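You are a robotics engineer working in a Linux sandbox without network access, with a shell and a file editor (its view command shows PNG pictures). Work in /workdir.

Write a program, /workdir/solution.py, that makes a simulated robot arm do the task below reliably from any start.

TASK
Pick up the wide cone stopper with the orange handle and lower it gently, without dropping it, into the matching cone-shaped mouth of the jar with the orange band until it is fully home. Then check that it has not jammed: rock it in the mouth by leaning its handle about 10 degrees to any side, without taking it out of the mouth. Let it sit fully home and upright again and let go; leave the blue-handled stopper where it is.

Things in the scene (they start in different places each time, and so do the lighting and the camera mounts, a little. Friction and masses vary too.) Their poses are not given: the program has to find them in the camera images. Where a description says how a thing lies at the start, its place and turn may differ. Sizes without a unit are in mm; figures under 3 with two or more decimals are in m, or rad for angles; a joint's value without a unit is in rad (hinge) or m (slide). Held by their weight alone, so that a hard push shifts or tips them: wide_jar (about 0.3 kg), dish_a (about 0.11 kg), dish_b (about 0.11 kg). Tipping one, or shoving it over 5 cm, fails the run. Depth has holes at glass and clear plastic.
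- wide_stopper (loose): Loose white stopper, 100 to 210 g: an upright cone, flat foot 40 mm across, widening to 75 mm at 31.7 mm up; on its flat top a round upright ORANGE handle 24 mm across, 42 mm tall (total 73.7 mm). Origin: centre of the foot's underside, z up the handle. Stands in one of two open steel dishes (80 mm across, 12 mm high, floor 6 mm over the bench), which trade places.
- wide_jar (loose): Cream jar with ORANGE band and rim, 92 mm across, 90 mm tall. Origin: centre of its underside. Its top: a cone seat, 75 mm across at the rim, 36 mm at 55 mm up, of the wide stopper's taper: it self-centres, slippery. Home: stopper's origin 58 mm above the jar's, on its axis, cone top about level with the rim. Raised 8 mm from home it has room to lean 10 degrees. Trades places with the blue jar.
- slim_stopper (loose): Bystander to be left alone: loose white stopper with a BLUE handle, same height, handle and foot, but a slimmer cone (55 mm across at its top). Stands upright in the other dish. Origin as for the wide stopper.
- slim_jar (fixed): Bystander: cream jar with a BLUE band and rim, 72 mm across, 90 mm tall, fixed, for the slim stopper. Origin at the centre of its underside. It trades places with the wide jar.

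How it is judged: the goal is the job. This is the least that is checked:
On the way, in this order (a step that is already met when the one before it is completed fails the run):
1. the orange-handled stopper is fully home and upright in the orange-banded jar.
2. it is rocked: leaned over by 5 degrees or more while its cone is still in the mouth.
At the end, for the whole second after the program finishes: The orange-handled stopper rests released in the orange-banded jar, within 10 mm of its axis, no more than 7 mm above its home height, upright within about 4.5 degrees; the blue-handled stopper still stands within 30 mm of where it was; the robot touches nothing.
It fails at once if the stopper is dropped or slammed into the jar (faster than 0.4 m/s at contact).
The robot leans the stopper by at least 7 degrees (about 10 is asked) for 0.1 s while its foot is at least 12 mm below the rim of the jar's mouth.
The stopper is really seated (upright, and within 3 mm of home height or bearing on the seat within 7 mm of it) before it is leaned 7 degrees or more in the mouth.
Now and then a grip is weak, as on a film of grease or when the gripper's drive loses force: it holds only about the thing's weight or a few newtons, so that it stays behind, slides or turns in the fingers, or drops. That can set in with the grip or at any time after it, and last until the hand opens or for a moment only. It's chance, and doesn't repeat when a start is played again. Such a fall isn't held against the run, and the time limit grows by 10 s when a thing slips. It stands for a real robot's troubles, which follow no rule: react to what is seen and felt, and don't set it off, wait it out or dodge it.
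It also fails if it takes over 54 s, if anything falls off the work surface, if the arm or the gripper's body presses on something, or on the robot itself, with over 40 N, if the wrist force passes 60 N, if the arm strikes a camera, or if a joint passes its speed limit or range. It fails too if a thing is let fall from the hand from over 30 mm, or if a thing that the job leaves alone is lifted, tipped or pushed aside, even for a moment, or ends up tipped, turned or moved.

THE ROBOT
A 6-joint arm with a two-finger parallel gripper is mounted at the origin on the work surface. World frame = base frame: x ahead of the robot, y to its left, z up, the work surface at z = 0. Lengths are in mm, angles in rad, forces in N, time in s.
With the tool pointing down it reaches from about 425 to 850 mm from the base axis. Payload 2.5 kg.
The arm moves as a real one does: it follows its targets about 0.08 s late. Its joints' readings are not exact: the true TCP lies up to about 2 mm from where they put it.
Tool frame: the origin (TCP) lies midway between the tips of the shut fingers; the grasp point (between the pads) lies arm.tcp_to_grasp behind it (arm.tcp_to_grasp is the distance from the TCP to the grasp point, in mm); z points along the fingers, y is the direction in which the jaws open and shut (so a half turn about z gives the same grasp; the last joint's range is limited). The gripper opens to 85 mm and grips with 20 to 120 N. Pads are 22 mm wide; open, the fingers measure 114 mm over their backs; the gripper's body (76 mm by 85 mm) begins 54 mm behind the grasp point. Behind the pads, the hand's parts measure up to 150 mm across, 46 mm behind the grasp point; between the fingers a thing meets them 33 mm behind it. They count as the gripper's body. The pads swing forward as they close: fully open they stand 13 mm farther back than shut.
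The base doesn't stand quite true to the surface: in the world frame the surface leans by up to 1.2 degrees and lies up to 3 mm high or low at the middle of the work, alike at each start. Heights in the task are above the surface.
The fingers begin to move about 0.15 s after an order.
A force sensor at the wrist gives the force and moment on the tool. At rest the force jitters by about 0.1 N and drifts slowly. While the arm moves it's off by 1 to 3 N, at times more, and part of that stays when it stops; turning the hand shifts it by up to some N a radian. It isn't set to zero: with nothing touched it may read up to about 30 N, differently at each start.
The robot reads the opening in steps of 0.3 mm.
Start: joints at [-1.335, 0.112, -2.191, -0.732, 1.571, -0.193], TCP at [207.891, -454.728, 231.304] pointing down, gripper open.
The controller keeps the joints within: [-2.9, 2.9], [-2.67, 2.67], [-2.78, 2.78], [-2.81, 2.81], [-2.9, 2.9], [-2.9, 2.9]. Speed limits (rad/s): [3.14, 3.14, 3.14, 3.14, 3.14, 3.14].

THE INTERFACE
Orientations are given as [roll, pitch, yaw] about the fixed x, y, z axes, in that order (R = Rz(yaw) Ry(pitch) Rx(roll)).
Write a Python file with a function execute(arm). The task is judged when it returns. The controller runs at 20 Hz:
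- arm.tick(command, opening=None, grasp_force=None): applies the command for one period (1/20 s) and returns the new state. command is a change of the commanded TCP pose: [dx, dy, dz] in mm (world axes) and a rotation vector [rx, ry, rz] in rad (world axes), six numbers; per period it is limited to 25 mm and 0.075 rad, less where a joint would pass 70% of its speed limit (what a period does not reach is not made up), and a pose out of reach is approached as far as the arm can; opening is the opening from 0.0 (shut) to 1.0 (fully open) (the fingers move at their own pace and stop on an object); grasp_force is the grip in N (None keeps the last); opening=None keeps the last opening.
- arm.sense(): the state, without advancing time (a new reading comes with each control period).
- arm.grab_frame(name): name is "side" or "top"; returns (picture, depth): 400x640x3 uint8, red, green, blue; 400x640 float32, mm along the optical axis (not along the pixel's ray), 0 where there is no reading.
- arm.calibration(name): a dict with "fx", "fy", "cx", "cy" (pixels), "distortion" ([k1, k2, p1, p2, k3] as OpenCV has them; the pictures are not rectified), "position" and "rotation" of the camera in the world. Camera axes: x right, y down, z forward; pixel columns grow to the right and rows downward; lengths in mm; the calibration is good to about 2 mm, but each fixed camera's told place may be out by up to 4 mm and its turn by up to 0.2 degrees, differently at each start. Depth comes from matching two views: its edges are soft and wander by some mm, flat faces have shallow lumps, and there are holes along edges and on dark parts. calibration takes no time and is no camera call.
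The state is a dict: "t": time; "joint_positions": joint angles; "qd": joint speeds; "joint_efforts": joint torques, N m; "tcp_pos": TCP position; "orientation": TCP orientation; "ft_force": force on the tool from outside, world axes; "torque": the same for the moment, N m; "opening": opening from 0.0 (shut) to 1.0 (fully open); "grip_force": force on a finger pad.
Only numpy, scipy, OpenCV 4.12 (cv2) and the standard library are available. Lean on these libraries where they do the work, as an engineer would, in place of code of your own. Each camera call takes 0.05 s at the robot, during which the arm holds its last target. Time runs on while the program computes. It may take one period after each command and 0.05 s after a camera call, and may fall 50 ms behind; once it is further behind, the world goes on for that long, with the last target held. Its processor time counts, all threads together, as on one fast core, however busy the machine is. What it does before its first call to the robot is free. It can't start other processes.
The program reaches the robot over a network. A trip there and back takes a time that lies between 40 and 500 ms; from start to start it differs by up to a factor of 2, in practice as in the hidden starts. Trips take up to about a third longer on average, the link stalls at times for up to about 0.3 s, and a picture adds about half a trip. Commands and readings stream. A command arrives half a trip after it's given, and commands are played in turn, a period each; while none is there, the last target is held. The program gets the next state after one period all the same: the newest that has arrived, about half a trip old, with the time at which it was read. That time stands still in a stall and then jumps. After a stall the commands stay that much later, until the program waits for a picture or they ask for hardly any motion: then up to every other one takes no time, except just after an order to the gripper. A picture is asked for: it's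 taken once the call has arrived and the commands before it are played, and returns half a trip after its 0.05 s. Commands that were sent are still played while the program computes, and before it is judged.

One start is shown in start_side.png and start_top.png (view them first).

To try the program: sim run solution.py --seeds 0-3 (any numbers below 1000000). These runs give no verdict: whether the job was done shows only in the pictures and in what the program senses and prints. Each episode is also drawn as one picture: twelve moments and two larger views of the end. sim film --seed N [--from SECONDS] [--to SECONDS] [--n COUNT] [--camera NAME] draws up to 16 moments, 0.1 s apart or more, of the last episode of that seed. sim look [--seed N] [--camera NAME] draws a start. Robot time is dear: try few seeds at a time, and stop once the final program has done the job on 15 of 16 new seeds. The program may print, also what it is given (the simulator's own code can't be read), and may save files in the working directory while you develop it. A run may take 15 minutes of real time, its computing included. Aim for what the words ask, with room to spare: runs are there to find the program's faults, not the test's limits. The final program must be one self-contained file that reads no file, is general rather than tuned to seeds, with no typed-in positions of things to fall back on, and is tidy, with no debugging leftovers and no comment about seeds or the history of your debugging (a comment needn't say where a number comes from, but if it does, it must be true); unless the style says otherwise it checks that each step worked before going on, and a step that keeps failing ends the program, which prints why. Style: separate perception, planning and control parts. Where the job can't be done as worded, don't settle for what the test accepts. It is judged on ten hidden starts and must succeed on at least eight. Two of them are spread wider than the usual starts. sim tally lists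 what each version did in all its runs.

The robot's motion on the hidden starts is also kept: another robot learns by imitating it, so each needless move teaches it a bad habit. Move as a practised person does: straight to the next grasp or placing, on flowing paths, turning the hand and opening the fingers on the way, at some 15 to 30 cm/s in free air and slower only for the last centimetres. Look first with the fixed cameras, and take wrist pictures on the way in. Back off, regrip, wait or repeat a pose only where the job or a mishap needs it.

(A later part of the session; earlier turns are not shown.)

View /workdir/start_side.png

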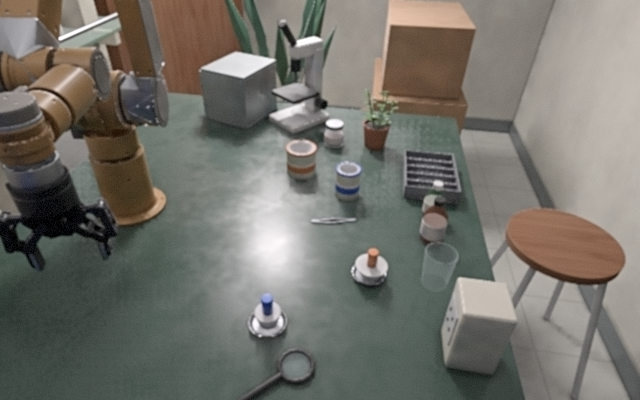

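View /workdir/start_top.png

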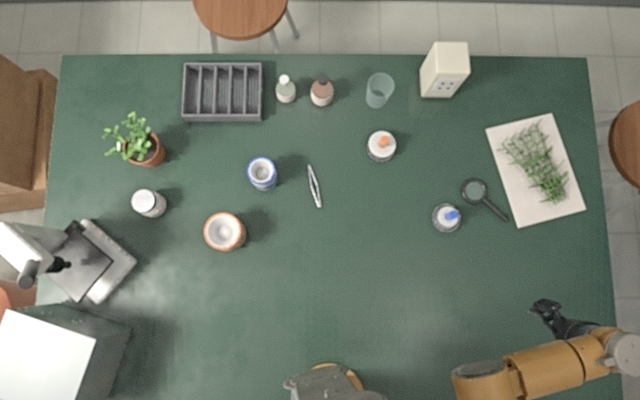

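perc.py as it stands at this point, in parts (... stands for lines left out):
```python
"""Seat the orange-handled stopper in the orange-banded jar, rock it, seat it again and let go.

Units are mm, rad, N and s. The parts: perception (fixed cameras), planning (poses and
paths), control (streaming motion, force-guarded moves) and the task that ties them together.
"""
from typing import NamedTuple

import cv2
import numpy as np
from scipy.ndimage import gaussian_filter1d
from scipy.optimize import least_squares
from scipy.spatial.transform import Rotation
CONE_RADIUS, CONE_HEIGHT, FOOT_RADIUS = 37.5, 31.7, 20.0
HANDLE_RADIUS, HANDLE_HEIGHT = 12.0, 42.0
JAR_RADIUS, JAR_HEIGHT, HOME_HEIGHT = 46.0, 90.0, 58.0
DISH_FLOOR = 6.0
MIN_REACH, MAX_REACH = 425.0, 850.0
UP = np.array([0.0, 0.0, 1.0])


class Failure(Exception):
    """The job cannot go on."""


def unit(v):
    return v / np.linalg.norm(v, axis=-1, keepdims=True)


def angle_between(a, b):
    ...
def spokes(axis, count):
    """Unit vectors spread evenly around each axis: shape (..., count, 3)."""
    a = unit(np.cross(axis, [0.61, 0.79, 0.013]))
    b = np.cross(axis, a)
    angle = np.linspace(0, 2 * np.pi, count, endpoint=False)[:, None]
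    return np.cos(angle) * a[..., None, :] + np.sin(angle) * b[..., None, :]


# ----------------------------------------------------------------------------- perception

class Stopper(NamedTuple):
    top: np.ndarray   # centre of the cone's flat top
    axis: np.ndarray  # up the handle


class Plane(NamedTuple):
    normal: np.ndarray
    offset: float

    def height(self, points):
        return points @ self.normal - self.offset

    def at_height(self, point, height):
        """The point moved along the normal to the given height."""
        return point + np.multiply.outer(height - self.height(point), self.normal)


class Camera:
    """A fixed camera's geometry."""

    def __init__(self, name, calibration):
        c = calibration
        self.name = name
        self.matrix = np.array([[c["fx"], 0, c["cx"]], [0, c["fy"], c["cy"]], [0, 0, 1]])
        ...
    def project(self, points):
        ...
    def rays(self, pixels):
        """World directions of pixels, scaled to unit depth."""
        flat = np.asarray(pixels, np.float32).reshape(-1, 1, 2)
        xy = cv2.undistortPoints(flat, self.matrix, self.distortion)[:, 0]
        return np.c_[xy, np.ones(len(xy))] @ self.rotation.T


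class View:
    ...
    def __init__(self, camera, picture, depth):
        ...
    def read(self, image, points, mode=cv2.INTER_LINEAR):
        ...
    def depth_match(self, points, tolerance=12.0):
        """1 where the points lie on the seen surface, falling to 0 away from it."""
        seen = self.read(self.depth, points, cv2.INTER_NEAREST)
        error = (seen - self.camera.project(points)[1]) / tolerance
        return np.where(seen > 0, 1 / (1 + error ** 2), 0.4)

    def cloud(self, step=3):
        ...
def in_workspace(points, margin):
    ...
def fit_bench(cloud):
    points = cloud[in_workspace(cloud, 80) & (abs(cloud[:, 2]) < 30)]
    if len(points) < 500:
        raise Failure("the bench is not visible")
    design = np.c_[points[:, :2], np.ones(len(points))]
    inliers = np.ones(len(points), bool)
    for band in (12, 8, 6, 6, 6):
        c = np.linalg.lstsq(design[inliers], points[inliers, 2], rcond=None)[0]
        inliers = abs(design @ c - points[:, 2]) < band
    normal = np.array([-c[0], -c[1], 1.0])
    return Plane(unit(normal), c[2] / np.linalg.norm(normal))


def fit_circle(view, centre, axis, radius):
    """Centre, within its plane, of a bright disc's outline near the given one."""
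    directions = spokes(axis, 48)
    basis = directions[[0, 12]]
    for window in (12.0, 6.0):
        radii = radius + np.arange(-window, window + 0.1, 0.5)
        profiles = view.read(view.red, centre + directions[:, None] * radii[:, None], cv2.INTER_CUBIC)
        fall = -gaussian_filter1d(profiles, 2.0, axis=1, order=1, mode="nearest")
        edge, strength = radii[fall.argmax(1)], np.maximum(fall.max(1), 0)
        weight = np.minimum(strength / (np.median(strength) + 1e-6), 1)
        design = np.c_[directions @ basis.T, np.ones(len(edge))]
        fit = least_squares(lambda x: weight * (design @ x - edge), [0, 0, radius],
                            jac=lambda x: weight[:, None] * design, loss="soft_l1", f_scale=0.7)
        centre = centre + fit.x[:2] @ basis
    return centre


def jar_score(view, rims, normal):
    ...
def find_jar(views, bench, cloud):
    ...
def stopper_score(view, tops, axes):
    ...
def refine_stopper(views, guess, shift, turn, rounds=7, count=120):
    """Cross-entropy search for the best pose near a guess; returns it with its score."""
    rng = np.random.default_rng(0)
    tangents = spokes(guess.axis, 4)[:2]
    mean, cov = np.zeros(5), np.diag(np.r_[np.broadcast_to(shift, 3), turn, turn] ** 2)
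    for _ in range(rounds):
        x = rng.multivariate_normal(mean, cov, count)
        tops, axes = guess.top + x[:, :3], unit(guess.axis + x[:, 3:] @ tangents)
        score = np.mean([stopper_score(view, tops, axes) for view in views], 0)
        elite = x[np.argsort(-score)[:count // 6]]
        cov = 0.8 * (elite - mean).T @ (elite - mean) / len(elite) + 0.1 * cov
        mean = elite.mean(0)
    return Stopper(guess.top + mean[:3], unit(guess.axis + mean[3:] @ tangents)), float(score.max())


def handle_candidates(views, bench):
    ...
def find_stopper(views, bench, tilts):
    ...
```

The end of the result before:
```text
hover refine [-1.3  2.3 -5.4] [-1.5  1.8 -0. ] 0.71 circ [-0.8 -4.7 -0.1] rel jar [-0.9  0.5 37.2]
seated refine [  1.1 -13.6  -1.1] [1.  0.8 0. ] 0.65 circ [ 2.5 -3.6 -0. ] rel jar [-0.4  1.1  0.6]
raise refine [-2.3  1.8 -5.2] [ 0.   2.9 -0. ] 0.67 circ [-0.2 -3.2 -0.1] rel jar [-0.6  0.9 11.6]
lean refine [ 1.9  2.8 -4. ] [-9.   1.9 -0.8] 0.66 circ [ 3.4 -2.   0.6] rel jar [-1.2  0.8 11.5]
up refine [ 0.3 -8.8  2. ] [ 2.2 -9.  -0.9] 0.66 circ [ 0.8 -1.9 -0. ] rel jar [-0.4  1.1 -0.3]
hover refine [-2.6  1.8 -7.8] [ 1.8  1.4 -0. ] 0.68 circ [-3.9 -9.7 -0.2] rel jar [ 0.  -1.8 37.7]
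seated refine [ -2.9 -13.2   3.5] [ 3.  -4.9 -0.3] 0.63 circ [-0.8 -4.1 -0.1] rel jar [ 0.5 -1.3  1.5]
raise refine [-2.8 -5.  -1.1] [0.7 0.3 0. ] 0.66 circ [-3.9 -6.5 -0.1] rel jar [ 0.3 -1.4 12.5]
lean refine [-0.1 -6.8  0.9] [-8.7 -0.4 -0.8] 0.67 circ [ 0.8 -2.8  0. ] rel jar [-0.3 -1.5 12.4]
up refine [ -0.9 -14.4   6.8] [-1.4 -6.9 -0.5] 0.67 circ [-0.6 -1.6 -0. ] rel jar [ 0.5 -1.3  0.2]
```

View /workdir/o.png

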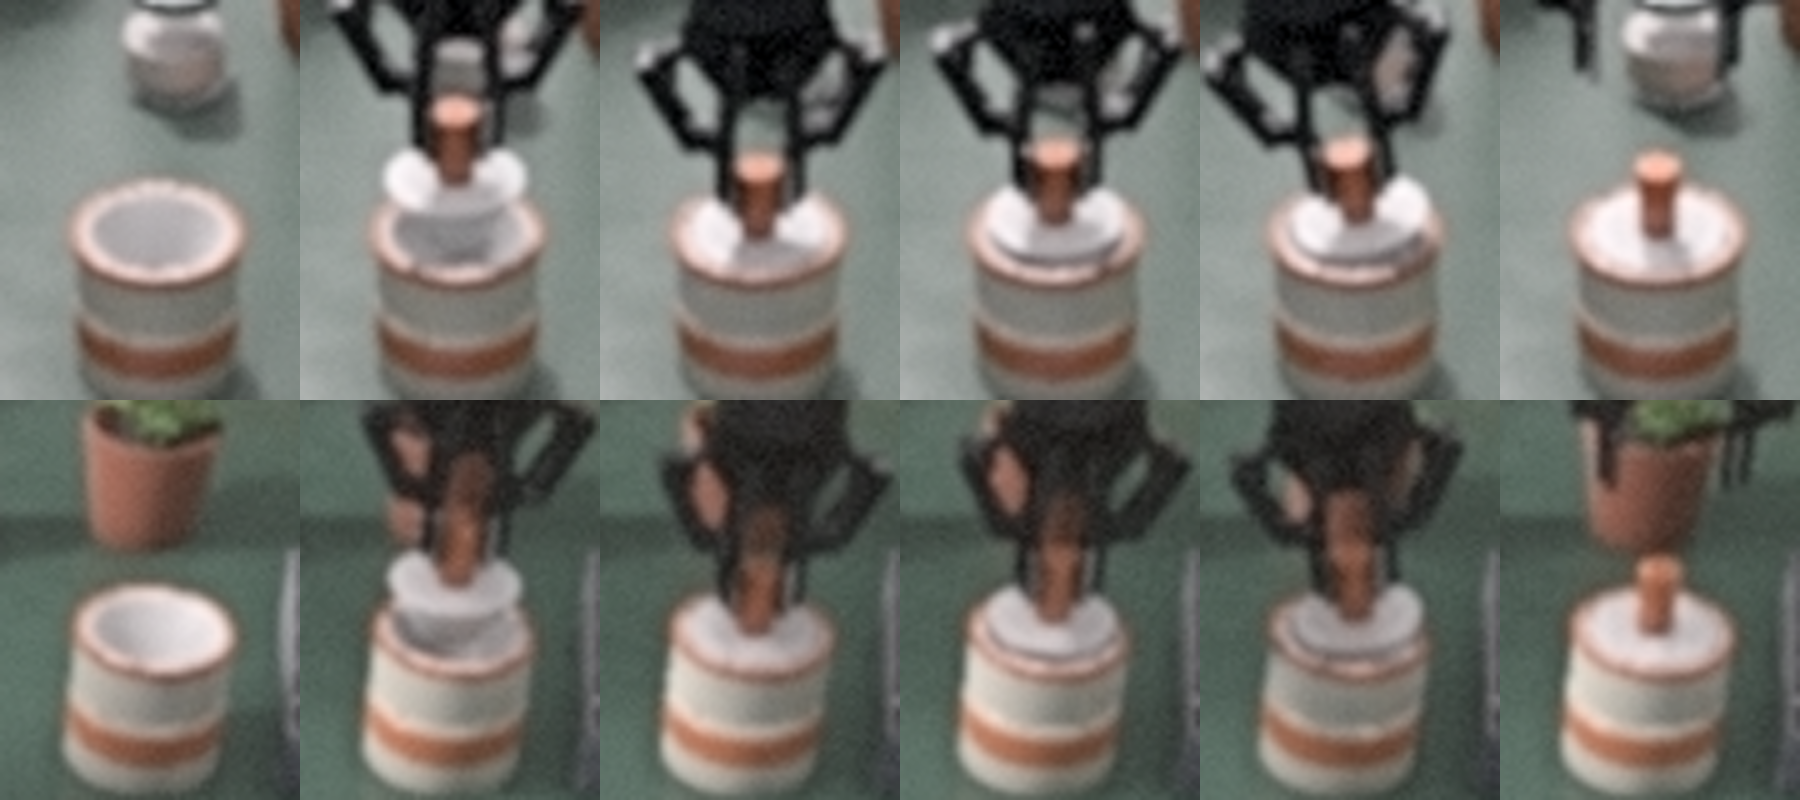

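```bash
cd /workdir; cat > solution.py <<'E'
"""Seat the orange-handled stopper in the orange-banded jar, rock it, seat it again and let go.

Units are mm, rad, N and s. The parts: perception (the two fixed cameras), planning (hand
poses and paths), control (streamed and force-guarded motion) and the task that joins them.
"""
from collections import deque
from typing import NamedTuple

import cv2
import numpy as np
from scipy.ndimage import gaussian_filter1d
from scipy.optimize import least_squares
from scipy.spatial.transform import Rotation

# The things.
CONE_RADIUS, CONE_HEIGHT, FOOT_RADIUS = 37.5, 31.7, 20.0
HANDLE_RADIUS, HANDLE_HEIGHT = 12.0, 42.0
JAR_RADIUS, JAR_HEIGHT = 46.0, 90.0
DISH_FLOOR = 6.0
ON_FLANK, ON_HANDLE = np.radians([61.0, 121.0])  # tilts at which a fallen stopper can lie

# The robot.
PERIOD = 0.05
MIN_REACH, MAX_REACH = 425.0, 850.0
FULL_OPENING = 85.0
START_POSITION, START_YAW = np.array([207.891, -454.728, 231.304]), -1.142
MAX_TWIST = 2.6  # hand's yaw against the arm's bearing that keeps the last joint in range

# How the job is done.
CRUISE, GENTLE, ACCELERATION, TURN_RATE = 290.0, 80.0, 700.0, 0.8
GRIP_FORCE, OPEN_WIDTH = 25.0, 60.0
TIP_GAP = 9.0  # fingertips above the cone's top when gripping
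HOVER = 42.0  # above home: the foot is just over the rim
ROCK_RAISE, ROCK_ANGLE = 10.0, np.radians(10.0)
SEAT_FORCE, BUMP_FORCE = 5.0, 15.0
MAX_ATTEMPTS = 6


class Failure(Exception):
    """The job cannot go on."""


class Mishap(Exception):
    """A step went wrong in a way that a fresh look and a fresh grip can mend."""


def unit(v):
    return v / np.linalg.norm(v, axis=-1, keepdims=True)


def angle_between(a, b):
    return float(np.arccos(np.clip(unit(a) @ unit(b), -1, 1)))


def square_to(v, direction):
    """The part of v at right angles to a unit direction."""
    return v - np.multiply.outer(v @ direction, direction)


def spokes(axis, count):
    """Unit vectors spread evenly around each axis: shape (..., count, 3)."""
    a = unit(np.cross(axis, [0.61, 0.79, 0.013]))
    b = np.cross(axis, a)
    angle = np.linspace(0, 2 * np.pi, count, endpoint=False)[:, None]
    return np.cos(angle) * a[..., None, :] + np.sin(angle) * b[..., None, :]


def smoothstep(s):
    s = np.clip(s, 0, 1)
    return s * s * (3 - 2 * s)


class Stopper(NamedTuple):
    top: np.ndarray  # centre of the cone's flat top
    axis: np.ndarray  # up the handle


class Pose(NamedTuple):
    position: np.ndarray
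    rotation: Rotation

    def moved(self, shift):
        return Pose(self.position + shift, self.rotation)

    def turned(self, rotation_vector, pivot):
        turn = Rotation.from_rotvec(rotation_vector)
        return Pose(pivot + turn.apply(self.position - pivot), turn * self.rotation)

    def to_world(self, stopper):
        return Stopper(self.position + self.rotation.apply(stopper.top), self.rotation.apply(stopper.axis))

    def to_tool(self, stopper):
        back = self.rotation.inv()
        return Stopper(back.apply(stopper.top - self.position), back.apply(stopper.axis))


class Plane(NamedTuple):
    normal: np.ndarray
    offset: float

    def height(self, points):
        return points @ self.normal - self.offset

    def at_height(self, points, height):
        """The points moved along the normal to the given height."""
        return points + np.multiply.outer(height - self.height(points), self.normal)

    def span(self, a, b):
        """Distance measured along the plane."""
        return np.linalg.norm(square_to(a - b, self.normal), axis=-1)


# ------------------------------------------------------------------------------ perception

class Camera:
    """A fixed camera's geometry."""

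    def __init__(self, name, calibration):
        c = calibration
        self.name = name
        self.matrix = np.array([[c["fx"], 0, c["cx"]], [0, c["fy"], c["cy"]], [0, 0, 1]])
        self.distortion = np.asarray(c["distortion"], float)
        self.position = np.array(c["position"], float)
        self.rotation = Rotation.from_euler("xyz", c["rotation"]).as_matrix()

    def project(self, points):
        """Pixels and depths of world points (cv2.projectPoints is too slow for the pose search)."""
        p = (points - self.position) @ self.rotation
        x, y = p[..., 0] / p[..., 2], p[..., 1] / p[..., 2]
        k1, k2, p1, p2, k3 = self.distortion
        r2 = x * x + y * y
        scale = 1 + r2 * (k1 + r2 * (k2 + r2 * k3))
        u = x * scale + 2 * p1 * x * y + p2 * (r2 + 2 * x * x)
        v = y * scale + 2 * p2 * x * y + p1 * (r2 + 2 * y * y)
        return np.stack([u, v], -1) * np.diag(self.matrix)[:2] + self.matrix[:2, 2], p[..., 2]

    def rays(self, pixels):
        """World directions of pixels, scaled to unit depth."""
        flat = np.asarray(pixels, np.float32).reshape(-1, 1, 2)
        if not len(flat):
            return np.zeros((0, 3))
        xy = cv2.undistortPoints(flat, self.matrix, self.distortion)[:, 0]
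        return np.c_[xy, np.ones(len(xy))] @ self.rotation.T

    def points_at(self, pixels, bench, heights):
        """Where the pixels' rays pass the given heights: shape (pixels, heights, 3)."""
        rays = self.rays(pixels)
        depths = (heights - bench.height(self.position)) / (rays @ bench.normal)[:, None]
        return self.position + rays[:, None] * depths[..., None]


class View:
    """One picture, as the feature images that the detectors read."""

    def __init__(self, camera, picture, depth):
        self.camera, self.depth = camera, depth
        red, green, blue = cv2.split(picture.astype(np.float32))
        self.red = red  # bright on the pale and the orange things, dark on the bench
        self.orange = np.clip((red - np.maximum(green, blue)) / (red + green + blue + 30) / 0.12, 0, 1)

    def read(self, image, points, mode=cv2.INTER_LINEAR):
        """The image's values where world points of shape (n, m, 3) appear."""
        return cv2.remap(image, self.camera.project(points)[0].astype(np.float32), None, mode)

    def depth_match(self, points, tolerance):
        """1 where the points lie on the seen surface, falling to 0 away from it."""
        seen = self.read(self.depth, points, cv2.INTER_NEAREST)
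        error = (seen - self.camera.project(points)[1]) / tolerance
        return np.where(seen > 0, 1 / (1 + error ** 2), 0.4)

    def cloud(self):
        v, u = 3 * np.array(np.nonzero(self.depth[::3, ::3]))
        return self.camera.position + self.camera.rays(np.c_[u, v]) * self.depth[v, u][:, None]


def in_workspace(points, margin):
    radius = np.hypot(points[..., 0], points[..., 1])
    return (radius > MIN_REACH - margin) & (radius < MAX_REACH + margin) & (points[..., 0] > 100)


def fit_bench(cloud):
    points = cloud[in_workspace(cloud, 80) & (abs(cloud[:, 2]) < 30)]
    if len(points) < 500:
        raise Failure("the bench is not visible")
    design = np.c_[points[:, :2], np.ones(len(points))]
    inliers = np.ones(len(points), bool)
    for band in (12, 8, 6, 6, 6):
        c = np.linalg.lstsq(design[inliers], points[inliers, 2], rcond=None)[0]
        inliers = abs(design @ c - points[:, 2]) < band
    normal = np.array([-c[0], -c[1], 1.0])
    return Plane(unit(normal), c[2] / np.linalg.norm(normal))


def find_obstacles(view, bench, hand_position):
    """Points of whatever stands on the bench, without the robot. Wide depth holes count as glassware."""
    cloud = view.cloud()
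    height = bench.height(cloud)
    holes = cv2.erode((view.depth == 0).astype(np.uint8), np.ones((9, 9), np.uint8))
    v, u = 3 * np.array(np.nonzero(holes[::3, ::3]))
    glass = view.camera.points_at(np.c_[u, v], bench, np.array([90.0]))[:, 0]
    points = np.vstack([cloud[(height > 20) & (height < 400)], glass])
    bearing = unit(square_to(hand_position, bench.normal))
    beside_arm = np.linalg.norm(square_to(square_to(points, bench.normal), bearing), axis=1) > 160
    return points[in_workspace(points, 150) & beside_arm]


def fit_circle(view, centre, axis, radius):
    """Centre, within its plane, of a bright disc's outline near the given one."""
    directions = spokes(axis, 48)
    basis = directions[[0, 12]]
    design = np.c_[directions @ basis.T, np.ones(len(directions))]
    for window in (12.0, 6.0):
        radii = radius + np.arange(-window, window + 0.1, 0.5)
        profiles = view.read(view.red, centre + directions[:, None] * radii[:, None], cv2.INTER_CUBIC)
        fall = -gaussian_filter1d(profiles, 2.0, axis=1, order=1, mode="nearest")
        edge, strength = radii[fall.argmax(1)], np.maximum(fall.max(1), 0)
        weight = np.minimum(strength / (np.median(strength) + 1e-6), 1)
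        fit = least_squares(lambda x: weight * (design @ x - edge), [0, 0, radius],
                            jac=lambda x: weight[:, None] * design, loss="soft_l1", f_scale=0.7)
        centre = centre + fit.x[:2] @ basis
    return centre


def triangulate(sightings, bench, height):
    """The point that best agrees with its known height and with the (camera, point) lines of sight."""
    lhs = 1.5 * np.outer(bench.normal, bench.normal)
    rhs = 1.5 * bench.normal * (bench.offset + height)
    for camera, point in sightings:
        across = square_to(np.eye(3), unit(point - camera.position))
        lhs, rhs = lhs + across, rhs + across @ point
    return np.linalg.solve(lhs, rhs)


def jar_score(view, rims, normal):
    """How much each candidate looks like the centre of an orange rim around a pale seat."""
    ring = spokes(normal, 16)
    rim, seat, outside = (rims[:, None] + ring * r for r in (JAR_RADIUS - 3, 24, JAR_RADIUS + 7))
    colour = np.minimum((view.read(view.orange, rim) - view.read(view.orange, seat)) / 0.35, 1).mean(1)
    outline = np.tanh((view.read(view.red, rim) - view.read(view.red, outside)) / 60).mean(1)
    pale = np.minimum(view.read(view.red, seat) / 150, 1).mean(1) ** 2
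    return np.maximum(colour, 0) * np.maximum(outline, 0) * pale * view.depth_match(rim, 20).mean(1)


def sight_jar(views, bench):
    """(camera, centre of the orange jar's rim) for each view that shows it."""
    cloud = views[0].cloud()
    tall = cloud[in_workspace(cloud, 80) & (abs(bench.height(cloud) - 72) < 28)]
    if not len(tall):
        return []
    rims = bench.at_height(np.unique(np.round(tall / 6) * [6, 6, 0], axis=0), JAR_HEIGHT)
    rims = rims[jar_score(views[0], rims, bench.normal).argmax()] + np.mgrid[-18:19:2, -18:19:2, :1].reshape(3, -1).T
    sightings = []
    for view in views:
        score = jar_score(view, rims, bench.normal)
        if score.max() > 0.08:
            sightings.append((view.camera, fit_circle(view, rims[score.argmax()], bench.normal, JAR_RADIUS + 1)))
    return sightings


def stopper_score(view, tops, axes):
    """How well each candidate pose explains the view, by handle colour, outline and body (0 to 1)."""
    sight = unit(view.camera.position - tops)[:, None]
    top, axis = tops[:, None], axes[:, None]
    facing = np.sum(sight * axis, 2)

    along = np.array([4.0, 16.0, 28.0, 40.0])
    handle = top + axis * along[:, None]
    handle_seen = along * np.sqrt(1 - np.minimum(facing ** 2, 1)) > -facing * CONE_RADIUS
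    across = unit(np.cross(axis, sight) + 1e-6)
    inner, outer = (view.read(view.orange, handle + d * across) + view.read(view.orange, handle - d * across)
                    for d in (HANDLE_RADIUS - 6, HANDLE_RADIUS + 7))
    colour = ((inner - outer) / 2 * handle_seen).mean(1)

    ring = spokes(axes, 20)
    slope = (CONE_RADIUS - FOOT_RADIUS) / CONE_HEIGHT
    flank_seen = np.sum(unit(ring - slope * axis) * sight, 2) > 0.15
    face_seen = np.broadcast_to(facing > 0.1, flank_seen.shape)
    rim = top + ring * CONE_RADIUS
    outward = unit(np.cross(np.cross(axis, ring), sight))
    outward *= 3.5 * np.sign(np.sum(outward * ring, 2, keepdims=True))
    edge = np.tanh((view.read(view.red, rim - outward) - view.read(view.red, rim + outward)) / 70)
    outline = (edge * (face_seen | flank_seen)).mean(1)

    surface = np.concatenate([top + ring * 28, top + ring * (CONE_RADIUS - slope * 22) - 22 * axis], 1)
    seen = np.concatenate([face_seen, flank_seen], 1)
    pale = np.minimum(view.read(view.red, surface) / 170, 1) - view.read(view.orange, surface) / 2
    body = ((pale + view.depth_match(surface, 12)) / 2 * seen).sum(1) / np.maximum(seen.sum(1), 1)
    return (colour + outline + body) / 3


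def refine_stopper(views, guess, shifts, turn):
    """Cross-entropy search for the best pose near a guess; returns it with its score.

    The rows of `shifts` and the angle `turn` give the directions and spreads of the search.
    """
    rng = np.random.default_rng(0)
    turns = turn * spokes(guess.axis, 4)[:2]
    mean, cov = np.zeros(len(shifts) + 2), np.eye(len(shifts) + 2)
    for _ in range(6):
        x = rng.multivariate_normal(mean, cov, 120)
        tops, axes = guess.top + x[:, 2:] @ shifts, unit(guess.axis + x[:, :2] @ turns)
        score = np.mean([stopper_score(view, tops, axes) for view in views], 0)
        elite = x[np.argsort(-score)[:16]]
        cov = 0.8 * (elite - mean).T @ (elite - mean) / len(elite) + 0.1 * cov
        mean = elite.mean(0)
    return Stopper(guess.top + mean[2:] @ shifts, unit(guess.axis + mean[:2] @ turns)), float(score.max())


def handle_candidates(views, bench):
    """Points above the bench where the views show a small orange patch, likeliest first."""
    view, other = views
    blob = cv2.GaussianBlur(view.orange, (0, 0), 2.0) - cv2.GaussianBlur(view.orange, (0, 0), 6.0)
    v, u = np.nonzero((blob > 0.12) & (blob == cv2.dilate(blob, np.ones((9, 9), np.uint8))))
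    if not len(u):
        return []
    points = view.camera.points_at(np.c_[u, v], bench, np.arange(12.0, 135.0, 5.0))
    agreement = ((0.5 + other.read(cv2.GaussianBlur(other.orange, (0, 0), 2.0), points))
                 * view.depth_match(points, 30) * in_workspace(points, 100))
    quality = agreement.max(1) * blob[v, u]
    return [points[i, agreement[i].argmax()] for i in np.argsort(-quality)[:6] if quality[i] > 0]


def search_stopper(views, bench, may_have_fallen):
    """The orange-handled stopper's rough pose, or None if it is not seen."""
    tilts = (0.5, ON_FLANK, ON_HANDLE) if may_have_fallen else ()
    axes = np.vstack([bench.normal] + [np.cos(t) * bench.normal + np.sin(t) * spokes(bench.normal, 16) for t in tilts])
    index, along, nearer = (g.ravel() for g in np.meshgrid(range(len(axes)), [14, 24, 34], [-14, 0, 14]))
    axes = axes[index]
    guesses = []
    for handle in handle_candidates(views, bench):
        tops = handle - along[:, None] * axes + np.outer(nearer, unit(views[0].camera.position - handle))
        score = np.mean([stopper_score(view, tops, axes) for view in views], 0)
        guesses += [(score[i], Stopper(tops[i], axes[i])) for i in np.argsort(-score)[:3]]
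    guesses.sort(key=lambda guess: -guess[0])
    fits = [refine_stopper(views, guess, 6 * np.eye(3), 0.2 if may_have_fallen else 0.0)
            for _, guess in guesses[:len(tilts) + 1]]
    stopper, score = max(fits, key=lambda fit: fit[1], default=(None, 0.0))
    return stopper if score > 0.5 else None


class Eyes:
    """Takes pictures and keeps what is known of the scene: bench, jar (its rim's centre), obstacles."""

    def __init__(self, arm):
        self.arm = arm
        self.top, self.side = (Camera(name, arm.calibration(name)) for name in ("top", "side"))
        self.bench = self.jar = self.obstacles = self.dish = None

    def look(self, camera):
        return View(camera, *self.arm.grab_frame(camera.name))

    def survey(self, hand_position):
        """Maps the untouched scene; returns the stopper."""
        for _ in range(3):
            views = [self.look(self.top), self.look(self.side)]
            planes = [fit_bench(view.cloud()) for view in views]
            self.bench = Plane(unit(planes[0].normal + planes[1].normal), (planes[0].offset + planes[1].offset) / 2)
            sightings = sight_jar(views, self.bench)
            rough = search_stopper(views, self.bench, may_have_fallen=False)
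            if sightings and rough is not None:
                break
        else:
            raise Failure("the orange-handled stopper is not seen" if sightings else "the orange jar is not seen")
        stopper = self.standing(views, rough.top, DISH_FLOOR + CONE_HEIGHT)
        self.dish = stopper.top
        self.jar = triangulate(sightings, self.bench, JAR_HEIGHT)
        # The cameras' told places are some mm out: make both agree on the jar from here on.
        for camera, point in sightings:
            camera.position += square_to(self.jar - point, unit(point - camera.position))
        obstacles = find_obstacles(views[0], self.bench, hand_position)
        self.obstacles = obstacles[self.bench.span(obstacles, stopper.top) > CONE_RADIUS + 10]
        return stopper

    def standing(self, views, rough, height):
        """An upright stopper's exact pose, from the outline of its top at a known height."""
        normal, guess = self.bench.normal, self.bench.at_height(rough, height)
        sightings = [(view.camera, fit_circle(view, guess, normal, CONE_RADIUS)) for view in views]
        sightings = [s for s in sightings if np.linalg.norm(s[1] - guess) < 18]
        return Stopper(triangulate(sightings, self.bench, height) if sightings else guess, normal)

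    def search(self):
        """Looks for the stopper in any pose anywhere, and updates the jar's place. None if not seen."""
        views = [self.look(self.top), self.look(self.side)]
        sightings = sight_jar(views, self.bench)
        if len(sightings) == 2 and np.linalg.norm(sightings[0][1] - self.jar) < 50:
            self.jar = triangulate(sightings, self.bench, JAR_HEIGHT)
        stopper = search_stopper(views, self.bench, may_have_fallen=True)
        if stopper is None or angle_between(stopper.axis, self.bench.normal) > np.radians(12):
            return stopper
        if self.in_jar(stopper):
            return self.home()
        height = self.bench.height(stopper.top)
        if height < CONE_HEIGHT + 15:
            height = CONE_HEIGHT + DISH_FLOOR * (self.bench.span(stopper.top, self.dish) < 20)
        return self.standing(views, stopper.top, height)

    def home(self):
        return Stopper(self.jar, self.bench.normal)

    def in_jar(self, stopper):
        return self.bench.span(stopper.top, self.jar) < 20

    def sideways(self, point):
        """The level direction across the side camera's line of sight."""
        return unit(np.cross(point - self.side.position, self.bench.normal))

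    def track(self, expected, slide):
        """The stopper as the side camera sees it near an expected pose, or None if it is not there.

        One view cannot tell range, so the search is across the line of sight and up and down only.
        """
        view = self.look(self.side)
        drops = np.arange(-4.0, slide + 1, 2.0)
        tops = expected.top - np.outer(drops, expected.axis)
        best = stopper_score(view, tops, np.tile(expected.axis, (len(tops), 1))).argmax()
        shifts = 2.5 * np.array([self.sideways(expected.top), self.bench.normal])
        stopper, score = refine_stopper([view], Stopper(tops[best], expected.axis), shifts, 0.12)
        return stopper if score > 0.5 else None

    def sees_at(self, place):
        """Whether the stopper stands upright where it is thought to."""
        seen = self.track(place, 0.0)
        return (seen is not None and np.linalg.norm(seen.top - place.top) < 7
                and abs(seen.axis @ self.sideways(place.top)) < 0.1 and angle_between(seen.axis, place.axis) < 0.25)


# -------------------------------------------------------------------------------- planning

def jaw_direction(yaw):
    return np.array([np.sin(yaw), -np.cos(yaw), 0.0])


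def tool_rotation(pointing, yaw):
    jaws = unit(square_to(jaw_direction(yaw), pointing))
    return Rotation.from_matrix(np.c_[np.cross(jaws, pointing), jaws, pointing])


def bearing_of(point):
    return np.arctan2(point[1], point[0])


def yaw_of(pose):
    """The hand's yaw, unwrapped around the arm's bearing."""
    jaws, bearing = pose.rotation.apply([0, 1, 0]), bearing_of(pose.position)
    return bearing + (np.arctan2(jaws[0], -jaws[1]) - bearing + np.pi) % (2 * np.pi) - np.pi


def crowding(pose, obstacles):
    """How far obstacles reach into a margin around the half-open hand, summed over the worst points."""
    x, y, z = pose.rotation.inv().apply(obstacles - pose.position).T
    half_span = np.interp(-z, [0, 60], [47, 75])
    half_width = np.interp(-z, [0, 50, 70], [12, 22, 43])
    gap = np.max([abs(x) - half_width, abs(y) - half_span, z], 0)
    return np.sort(np.maximum(15 - gap, 0))[-5:].sum()


def plan_hand(position, pointing, now, wanted_jaws, obstacles, freedom=np.pi / 2):
    """A hand pose whose jaws lie near the wanted direction, clear of obstacles and quickly turned to."""
    wanted = np.arctan2(wanted_jaws[0], -wanted_jaws[1])
    near = obstacles[np.linalg.norm(obstacles - position, axis=1) < 220]
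    options = []
    for half_turns in range(-2, 3):
        for change in np.linspace(-freedom, freedom, 13):
            yaw = wanted + half_turns * np.pi + change
            if abs(yaw - bearing_of(position)) < MAX_TWIST and abs(yaw - yaw_of(now)) < 3.0:
                pose = Pose(position, tool_rotation(pointing, yaw))
                cost = 0.1 * crowding(pose, near) + 2 * abs(change) + 0.5 * abs(yaw - yaw_of(now))
                options.append((cost, pose))
    if not options:
        raise Failure("the hand cannot be turned to the handle")
    return min(options, key=lambda option: option[0])[1]


def rounded_path(corners):
    """Points about 1 mm apart along a polyline with rounded corners, and their distances along it."""
    points, s = [corners[0]], np.linspace(0, 1, 40)[:, None]
    for i in range(1, len(corners) - 1):
        ends = []
        for j in (i - 1, i + 1):
            leg = corners[j] - corners[i]
            share = 1.0 if j in (0, len(corners) - 1) else 0.5
            ends.append(corners[i] + leg * min(share, 70 / (np.linalg.norm(leg) + 1e-9)))
        points.extend((1 - s) ** 2 * ends[0] + 2 * s * (1 - s) * corners[i] + s ** 2 * ends[1])
    points = np.array(points + [corners[-1]])
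    distance = np.r_[0, np.cumsum(np.linalg.norm(np.diff(points, axis=0), axis=1))]
    even = np.linspace(0, distance[-1], max(int(distance[-1]), 8))
    return np.stack([np.interp(even, distance, c) for c in points.T], 1), even


def trajectory(start, via, goal, straight=(0.0, 0.0), gentle=(0.0, 0.0)):
    """One pose per period from start to goal, flowing past the via points.

    `straight` and `gentle` are the lengths at both ends over which the hand does not turn and moves slowly.
    """
    points, distance = rounded_path([start.position, *via, goal.position])
    length, step = distance[-1] + 1e-6, distance[1] + 1e-9
    turn = (goal.rotation * start.rotation.inv()).as_rotvec()
    turning = (min(straight[0], 0.4 * length), length - min(straight[1], 0.4 * length))
    bend = np.linalg.norm(np.gradient(np.gradient(points, step, axis=0), step, axis=0), axis=1)
    limit = np.minimum(CRUISE, np.sqrt(1.5 * ACCELERATION / (bend + 1e-9)))
    for zone, speed in (((distance > turning[0]) & (distance < turning[1]),
                         TURN_RATE * (turning[1] - turning[0]) / (np.linalg.norm(turn) + 1e-9)),
                        ((distance < gentle[0]) | (distance > length - gentle[1]), GENTLE)):
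        limit[zone] = np.minimum(limit[zone], speed)
    limit[[0, -1]] = 0
    gain = 2 * ACCELERATION * distance
    squared = np.minimum(np.minimum.accumulate(limit ** 2 - gain) + gain,
                         np.minimum.accumulate((limit ** 2 + gain)[::-1])[::-1] - gain)
    speeds = np.sqrt(np.maximum(squared, 0))
    times = np.r_[0, np.cumsum(2 * step / (speeds[1:] + speeds[:-1] + 1e-6))]
    travelled = np.interp(np.linspace(0, times[-1], int(times[-1] / PERIOD) + 2)[1:], times, distance)
    positions = np.stack([np.interp(travelled, distance, c) for c in points.T], 1)
    shares = smoothstep(np.interp(travelled, turning, [0, 1]))
    return [Pose(p, Rotation.from_rotvec(turn * s) * start.rotation) for p, s in zip(positions, shares)]


def crossing(start, end, bench, obstacles, hang):
    """Via points from above start to above end, over the obstacles and around the robot's base.

    `hang` is how far the load reaches below the fingertips.
    """
    line = np.linspace(start, end, 15)
    middle = line[np.hypot(line[:, 0], line[:, 1]).argmin()]
    wanted = min(MIN_REACH + 25, np.hypot(*start[:2]), np.hypot(*end[:2]))
    bulge = wanted / np.hypot(*middle[:2])
    corners = [start, middle * [bulge, bulge, 1], end] if bulge > 1.02 else [start, end]
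    track = np.vstack([np.linspace(a, b, 15) for a, b in zip(corners, corners[1:])])
    below = obstacles[np.linalg.norm(obstacles[:, None, :2] - track[:, :2], axis=2).min(1) < 60]
    tallest = np.sort(np.r_[bench.height(below), [JAR_HEIGHT] * 4])[-4]
    return [bench.at_height(c, max(tallest + 25 + hang, bench.height(c))) for c in corners]


def pose_for(grip, stopper, near):
    """The hand pose, turned least from `near`, that puts the gripped stopper at the given pose."""
    turn = Rotation.align_vectors(stopper.axis, near.rotation.apply(grip.axis))[0]
    rotation = turn * near.rotation
    return Pose(stopper.top - rotation.apply(grip.top), rotation)


def plan_rock(seated, pivot, up, obstacles):
    """Poses that raise the stopper and lean it about its top, and poses that bring it upright again.

    It leans towards a finger, so that the pads' shape turns it and not their friction.
    """
    raised, pivot = seated.moved(ROCK_RAISE * up), pivot + ROCK_RAISE * up
    hinge = unit(np.cross(up, seated.rotation.apply([0, 1, 0])))

    def cost(lean):
        pose = raised.turned(lean, pivot)
        wrist = pose.position - pose.rotation.apply([0, 0, 200])
        return crowding(pose, obstacles) + abs(np.hypot(*wrist[:2]) - (MIN_REACH + MAX_REACH) / 2) / 100

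    lean = min((ROCK_ANGLE * hinge, -ROCK_ANGLE * hinge), key=cost)
    out = [raised.turned(lean * smoothstep((t - 0.3) / 0.7), pivot).moved(ROCK_RAISE * up * (smoothstep(t / 0.5) - 1))
           for t in np.arange(1, 21) * PERIOD]
    back = [raised.turned(lean * smoothstep(s), pivot) for s in np.linspace(1, 0, 15)[1:]]
    return out, back


# --------------------------------------------------------------------------------- control

class Hand:
    """Streams poses to the arm and watches the fingers and the wrist sensor."""

    WRIST_LEVER = 0.2  # m, roughly from the stopper up to the sensor

    def __init__(self, arm):
        self.arm = arm
        self.state = arm.sense()
        # Commands are changes of the target, which starts at the robot's start pose; the arm sags below that.
        self.pose = Pose(START_POSITION, Rotation.from_euler("xyz", [np.pi, 0, START_YAW]))
        self.resync(10.0)
        self.wrenches = deque(maxlen=4)
        self.free_wrench = self.wrench

    @property
    def wrench(self):
        return np.r_[self.state["ft_force"], self.state["torque"]]

    @property
    def width(self):
        return self.state["opening"] * FULL_OPENING

    @property
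    def holding(self):
        return abs(self.width - 2 * HANDLE_RADIUS) < 7

    @property
    def firm(self):
        return self.holding and self.state["grip_force"] > 0.6 * GRIP_FORCE

    def resync(self, tolerance):
        """At rest: takes the measured pose as the target if the arm is not where it was sent."""
        measured = Pose(np.array(self.state["tcp_pos"]), Rotation.from_euler("xyz", self.state["orientation"]))
        if (np.linalg.norm(measured.position - self.pose.position) > tolerance
                or (measured.rotation * self.pose.rotation.inv()).magnitude() > 0.05):
            self.pose = measured

    def tare(self):
        self.free_wrench = np.mean(self.wrenches, 0)

    def step(self, pose, width=None):
        command = np.r_[pose.position - self.pose.position, (pose.rotation * self.pose.rotation.inv()).as_rotvec()]
        self.state = self.arm.tick(command, None if width is None else width / FULL_OPENING, GRIP_FORCE)
        self.pose = pose
        self.wrenches.append(self.wrench)

    def hold(self, periods):
        for _ in range(periods):
            self.step(self.pose)

    def follow(self, poses, loaded=False, width=None):
        """Plays the poses; backs off after a bump and, if loaded, brakes when the stopper is lost."""
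        force = self.wrench[:3]
        for i, pose in enumerate(poses):
            previous = self.pose
            self.step(pose, width)
            if np.linalg.norm(self.wrench[:3] - force) > BUMP_FORCE:
                for earlier in poses[max(i - 6, 0):i][::-1]:
                    self.step(earlier)
                raise Mishap("the hand bumped into something")
            if loaded and not self.holding:
                for share in (0.8, 0.6, 0.4, 0.2):
                    self.step(self.pose.moved(share * (pose.position - previous.position)))
                raise Mishap("the stopper slipped out of the fingers")

    def close(self):
        firm_for = 0
        for _ in range(30):
            self.step(self.pose, 0.0)
            firm_for = firm_for + 1 if self.firm else 0
            if firm_for == 2:
                return
        raise Mishap("the grip is weak" if self.holding else "the fingers missed the handle")

    def open(self):
        for _ in range(30):
            self.step(self.pose, OPEN_WIDTH)
            if self.width > 2 * HANDLE_RADIUS + 12:
                return
        raise Failure("the fingers do not open")

    def lower_until_borne(self, up, free_travel, max_travel):
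        """Lowers the load, giving way to side forces, until it bears on something.

        Contact is expected no sooner than `free_travel`. The target never runs far ahead of the
        measured pose, which bounds the force whatever the link's delay.
        """
        start, speed, borne_for = self.pose.position, 0.0, 0
        for _ in range(int(10 / PERIOD)):
            travel = (start - self.pose.position) @ up
            load = self.wrench - self.free_wrench
            push = load[:3] @ up
            borne_for = borne_for + 1 if push > SEAT_FORCE else 0
            if borne_for == 3:
                return
            if travel > max_travel or not self.holding:
                break
            speed = min(speed + 15, np.clip(3.5 * (free_travel - travel), 9, 50))
            lead = (self.state["tcp_pos"] - self.pose.position) @ up
            drop = np.clip(1.2 + 0.2 * speed - lead, 0, speed * PERIOD)
            give = np.zeros(3)
            if push > SEAT_FORCE / 2:
                speed, drop = 0.0, np.clip(0.06 * (SEAT_FORCE + 1.5 - push), -3.0, 0.25)
            if push > 1.0 and not borne_for:
                side = np.cross(up, load[3:]) / self.WRIST_LEVER  # the moment is less noisy than the force
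                give = np.clip(0.1 * side, -0.25, 0.25)
            self.step(self.pose.moved(give - drop * up))
        raise Mishap("the stopper was not felt to come to rest")


# ------------------------------------------------------------------------------------ task

class Job:
    def __init__(self, arm):
        self.eyes, self.hand = Eyes(arm), Hand(arm)
        self.start = self.hand.pose
        self.stopper = self.eyes.survey(self.start.position)  # where it last rested
        self.bench, self.up = self.eyes.bench, self.eyes.bench.normal
        self.grip = None  # the stopper in the tool frame, while it is in the hand
        self.rocked = False

    def run(self):
        for _ in range(MAX_ATTEMPTS):
            try:
                if self.attempt():
                    return
            except Mishap as mishap:
                print(f"{self.hand.state['t']:.1f} s: {mishap}")
                self.let_go_after_mishap()
            self.stopper = self.find_again()
        raise Failure(f"the job was not done in {MAX_ATTEMPTS} attempts")

    def attempt(self):
        """Does what is left of the job from where the stopper rests; says whether it is then done."""
        if angle_between(self.stopper.axis, self.up) > np.radians(42):
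            self.turn_up()
            return False
        at_home = self.eyes.in_jar(self.stopper) and angle_between(self.stopper.axis, self.up) < 0.01
        if at_home and self.rocked:
            return True
        self.pick()
        if at_home:
            self.hand.lower_until_borne(self.up, 0.0, TIP_GAP + 8)
        else:
            self.carry()
            self.insert()
        if not self.rocked:
            self.rock()
        self.release()
        return self.eyes.sees_at(self.stopper)

    def held(self):
        return self.hand.pose.to_world(self.grip)

    def plan_over(self, stopper, jaws):
        """The hand pose for gripping the handle along its axis."""
        position = stopper.top + TIP_GAP * stopper.axis
        if np.hypot(*position[:2]) > MAX_REACH + 60:
            raise Failure("the stopper is out of reach")
        return plan_hand(position, -stopper.axis, self.hand.pose, jaws, self.eyes.obstacles)

    def grasp(self, goal):
        """Moves in along the fingers, opening them on the way, and grips the handle."""
        hand = self.hand
        entry = goal.position - goal.rotation.apply([0, 0, 60])
        if self.bench.span(hand.pose.position, goal.position) < 10:
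            via = [entry] if self.bench.height(hand.pose.position) > self.bench.height(entry) + 5 else []
        else:
            via = crossing(hand.pose.position, entry, self.bench, self.eyes.obstacles, 10.0)
            if np.linalg.norm(via[0] - hand.pose.position) < 1:
                via = via[1:]
            if self.bench.span(entry, goal.position) > 10:
                via.append(entry)
        hand.follow(trajectory(hand.pose, via, goal, straight=(0, 50), gentle=(0, 20)), width=OPEN_WIDTH)
        hand.hold(1)
        hand.tare()
        hand.close()
        self.grip = hand.pose.to_tool(self.stopper)

    def pick(self):
        # With the jaws across its line of sight, the side camera sees the stopper between the fingers.
        self.grasp(self.plan_over(self.stopper, self.eyes.sideways(self.eyes.jar)))

    def carry(self):
        hand, eyes = self.hand, self.eyes
        over_jar = self.plan_over(eyes.home(), eyes.sideways(eyes.jar))
        goal = pose_for(self.grip, eyes.home(), over_jar).moved(HOVER * self.up)
        via = crossing(hand.pose.position, goal.position, self.bench, eyes.obstacles, TIP_GAP + CONE_HEIGHT + 5)
        hand.follow(trajectory(hand.pose, via, goal, straight=(40, 15), gentle=(8, 0)), loaded=True)
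        hand.hold(3)

    def insert(self):
        """Checks how the stopper hangs in the fingers, lines it up and lowers it until it is home."""
        hand, eyes = self.hand, self.eyes
        expected = self.held()
        seen = eyes.track(expected, slide=HANDLE_HEIGHT - TIP_GAP)
        hand.hold(2)
        hand.tare()
        doubt, turned = HANDLE_HEIGHT - TIP_GAP, False
        if seen is not None:
            turned = angle_between(seen.axis, expected.axis) > np.radians(7)
            self.grip = hand.pose.to_tool(Stopper(seen.top, seen.axis if turned else expected.axis))
            doubt = 4.0
        gap = (self.held().top - eyes.jar) @ self.up
        lined_up = pose_for(self.grip, Stopper(eyes.jar + (gap if turned else 0.75 * gap) * self.up, self.up), hand.pose)
        if seen is not None:
            hand.follow(self.glide(lined_up), loaded=True)
        gap = (self.held().top - eyes.jar) @ self.up
        hand.lower_until_borne(self.up, gap - doubt, gap + TIP_GAP + 12)

        self.stopper = eyes.home()
        slid = (hand.pose.position - eyes.jar) @ self.up - TIP_GAP
        if not self.rocked and (turned or abs(slid) > 6 or not hand.firm):
            raise Mishap("the stopper has shifted in the fingers")
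        self.grip = hand.pose.to_tool(Stopper(hand.pose.position - (TIP_GAP + slid) * self.up, self.up))

    def glide(self, goal):
        """Poses for a short, slow correction."""
        start = self.hand.pose
        turn = (goal.rotation * start.rotation.inv()).as_rotvec()
        shift = goal.position - start.position
        count = int(max(np.linalg.norm(shift) / 45, np.linalg.norm(turn) / 0.4) / PERIOD) + 1
        return [start.turned(s * turn, start.position).moved(s * shift) for s in np.arange(1, count + 1) / count]

    def rock(self):
        """Leans the seated stopper, checks that it came free and followed, and seats it again."""
        hand, eyes = self.hand, self.eyes
        out, back = plan_rock(hand.pose, self.held().top, self.up, eyes.obstacles)
        hand.follow(out, loaded=True)
        hand.hold(4)
        pull = (hand.free_wrench - np.mean(hand.wrenches, 0))[:3] @ self.up
        expected = self.held()
        seen = eyes.track(expected, slide=ROCK_RAISE)
        towards = unit(square_to(expected.axis, self.up))
        lean = 0.0 if seen is None else np.arcsin(seen.axis @ towards)
        self.rocked = hand.holding and lean > 0.7 * ROCK_ANGLE and pull < 4.0
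        hand.follow(back, loaded=True)
        hand.lower_until_borne(self.up, ROCK_RAISE - 2, ROCK_RAISE + TIP_GAP + 8)
        if not self.rocked:
            raise Mishap("the stopper seems jammed" if pull >= 4.0 else "the stopper was not seen to lean")

    def release(self):
        """Opens the fingers and withdraws along them until they are clear of the handle."""
        hand = self.hand
        hand.open()
        self.grip = None
        hand.follow(trajectory(hand.pose, [], hand.pose.moved(hand.pose.rotation.apply([0, 0, -60]))))

    def turn_up(self):
        """Takes a lying stopper by its handle and sets it down in its next more upright resting pose."""
        hand, top, axis = self.hand, *self.stopper
        hinge = unit(np.cross(axis, self.up))
        tilt = angle_between(axis, self.up)
        turn = tilt if tilt < np.pi / 2 else tilt - ON_FLANK
        pointing = Rotation.from_rotvec(-hinge * (turn / 2 + (0.1 if tilt > np.pi / 2 else 0))).apply(-self.up)
        self.grasp(plan_hand(top + 25 * axis + 6 * pointing, pointing, hand.pose, hinge, self.eyes.obstacles, 0.0))
        hand.follow(trajectory(hand.pose, [], hand.pose.moved(22 * self.up), gentle=(22, 0)), loaded=True)
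        lifted, pivot = hand.pose, self.held().top
        hand.follow([lifted.turned(hinge * turn * smoothstep(s), pivot) for s in np.linspace(0, 1, 36)], loaded=True)
        hand.hold(6)
        hand.tare()
        hand.lower_until_borne(self.up, 12.0, self.bench.height(pivot))
        self.release()

    def let_go_after_mishap(self):
        """Opens the hand, setting the stopper down first if it still hangs in it."""
        hand = self.hand
        hand.hold(3)
        if self.grip is not None and hand.holding:
            if self.bench.span(self.held().top, self.stopper.top) > 20 and not self.eyes.in_jar(self.held()):
                raise Failure("the way is blocked and there is no safe place to put the stopper down")
            try:
                hand.lower_until_borne(self.up, 0.0, self.bench.height(self.held().top))
            except Mishap:
                if hand.holding:
                    raise Failure("the stopper cannot be set down") from None
        hand.open()
        self.grip = None
        hand.hold(2)
        hand.resync(5.0)

    def find_again(self):
        """The stopper's pose now. The arm moves out of the cameras' way only if it has to."""
        hand, eyes = self.hand, self.eyes
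        for place in (eyes.home(), self.stopper):
            if self.bench.span(hand.pose.position, place.top) < 150 and eyes.sees_at(place):
                if self.rocked and eyes.in_jar(place) and self.bench.height(hand.pose.position) < JAR_HEIGHT + 55:
                    self.release()
                return place
        bearing = max(bearing_of(hand.pose.position) - 0.8, bearing_of(self.start.position))
        swing = np.array([0, 0, bearing - bearing_of(self.start.position)])
        aside = Pose(self.start.turned(swing, np.zeros(3)).position, self.start.rotation)
        for vantage in (aside, self.start):
            if np.linalg.norm(vantage.position - hand.pose.position) > 1:
                above = hand.pose.position + 50 * self.up
                via = crossing(above, vantage.position, self.bench, eyes.obstacles, 25.0)[:-1]
                hand.follow(trajectory(hand.pose, via, vantage, straight=(50, 0)))
            stopper = eyes.search()
            if stopper is not None:
                return stopper
        raise Failure("the stopper cannot be found again")


def execute(arm):
    try:
        Job(arm).run()
        print("Done: the stopper was seated, rocked and left at home.")
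    except Failure as failure:
        print(f"Stopped: {failure}.")
E
cat > harness.txt <<'E'


# ---- development harness (appended to a copy only)
import pickle as _pk, sys as _sys, traceback as _tb
np.set_printoptions(precision=1, suppress=True, linewidth=200)
_D={'fr':[],'log':[]}; _T=['']; _J=[None]
def _wrap(cls,name,after=None,tag=False):
    f=getattr(cls,name)
    def g(self,*a,**k):
        old=_T[0]
        if tag: _T[0]=name
        r=f(self,*a,**k)
        if after: after(self,r,*a,**k)
        return r
    setattr(cls,name,g)
_wrap(Hand,'step',lambda s,r,*a,**k:_D['log'].append(dict(s.state,cmd=s.pose.position,rot=s.pose.rotation.as_euler('xyz'),tag=_T[0])))
for _n in 'pick carry insert rock release turn_up let_go_after_mishap find_again'.split():
    _wrap(Job,_n,(lambda n:lambda s,r,*a,**k:(_J.__setitem__(0,s),print(' %.1f %s tcp-jar z %.1f'%(s.hand.state['t'],n,(s.hand.pose.position-s.eyes.jar)@s.up), r if r is not None else '') if n not in('carry','pick') else 0))(_n),True)
_sc=[0]; _rf=refine_stopper
def refine_stopper(*a):
    r=_rf(*a); _sc[0]=r[1]
    if len(a[0])==2: print('  fit %.2f'%r[1],r[0].top,np.degrees(np.arccos(r[0].axis[2])).round())
    return r
_wrap(Eyes,'track',lambda s,r,e,*a,**k:print('  track',_T[0],'%.2f'%_sc[0],None if r is None else (r.top-e.top,np.degrees(r.axis-s.bench.normal))) or _D.setdefault('tr',[]).append((len(_D['fr'])-1,tuple(e),_T[0])))
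def _sv(s,r,*a):
    print(' jar',s.jar,'stopper',r.top); _D.update(jar=s.jar,top=r.top,b=tuple(s.bench),obs=s.obstacles,side=s.side.position,topc=s.top.position)
_wrap(Eyes,'survey',_sv)
class _Arm:
    def __init__(s,a): s.a=a
    def __getattr__(s,n): return getattr(s.a,n)
    def grab_frame(s,n):
        f=s.a.grab_frame(n); _D['fr'].append((n,_T[0],f)); return f
_ex=execute
def execute(arm):
    for n in('top','side'): _D['cal_'+n]=arm.calibration(n)
    try: _ex(_Arm(arm))
    except Exception: print(_tb.format_exc())
    t=_D.get('top',[0,0]); fn='/workdir/data/r_%d_%d.pkl'%(t[0],-t[1]); print(fn)
    _pk.dump(_D,open(fn,'wb'))
E
cat > off.py <<'E'
# offline: survey + planned motion against an ideal arm, on recorded starts
import pickle,glob,time,sys
from solution import *
np.set_printoptions(precision=1,suppress=True,linewidth=200)
class A:
    def __init__(s,d): s.d=d
    def calibration(s,n): return s.d['cal_'+n]
    def grab_frame(s,n): return s.d[n][0] if n in s.d else [f[-1] for f in s.d['fr'] if f[0]==n][0]
    def sense(s): return dict(t=0,tcp_pos=START_POSITION,orientation=[np.pi,0,START_YAW],ft_force=np.zeros(3),torque=np.zeros(3),opening=1,grip_force=0)
if __name__=='__main__':
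  for f in sorted(glob.glob('data/*.pkl')):
    d=pickle.load(open(f,'rb')); t=time.process_time(); j=Job(A(d)); t=time.process_time()-t
    def fol(p,**k):
        P=np.array([q.position for q in p]); print('   n',len(p),'zmax %.0f vmax %.0f'%(P[:,2].max(),20*np.linalg.norm(np.diff(P,axis=0),axis=1).max()),'yaw %.2f'%yaw_of(p[-1]),'crowd %.0f'%crowding(p[-1],j.eyes.obstacles),end=''); j.hand.pose=p[-1]
    j.hand.follow=fol; j.hand.hold=lambda n:0; j.hand.tare=lambda:0; j.hand.close=lambda:0
    print(f,'%.2f'%t,j.eyes.jar,j.stopper.top,end=''); t=time.process_time(); j.pick(); j.carry(); print(' %.3f'%(time.process_time()-t))
E
OMP_NUM_THREADS=1 python3 off.py
```

```text
Traceback (most recent call last):
  File "/workdir/off.py", line 12, in <module>
    d=pickle.load(open(f,'rb')); t=time.process_time(); j=Job(A(d)); t=time.process_time()-t
                                                          ~~~^^^^^^
  File "/workdir/solution.py", line 678, in __init__
    self.stopper = self.eyes.survey(self.start.position)  # where it last rested
                   ~~~~~~~~~~~~~~~~^^^^^^^^^^^^^^^^^^^^^
  File "/workdir/solution.py", line 355, in survey
    views = [self.look(self.top), self.look(self.side)]
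             ~~~~~~~~~^^^^^^^^^^
  File "/workdir/solution.py", line 350, in look
    return View(camera, *self.arm.grab_frame(camera.name))
TypeError: Value after * must be an iterable, not numpy.float64
```

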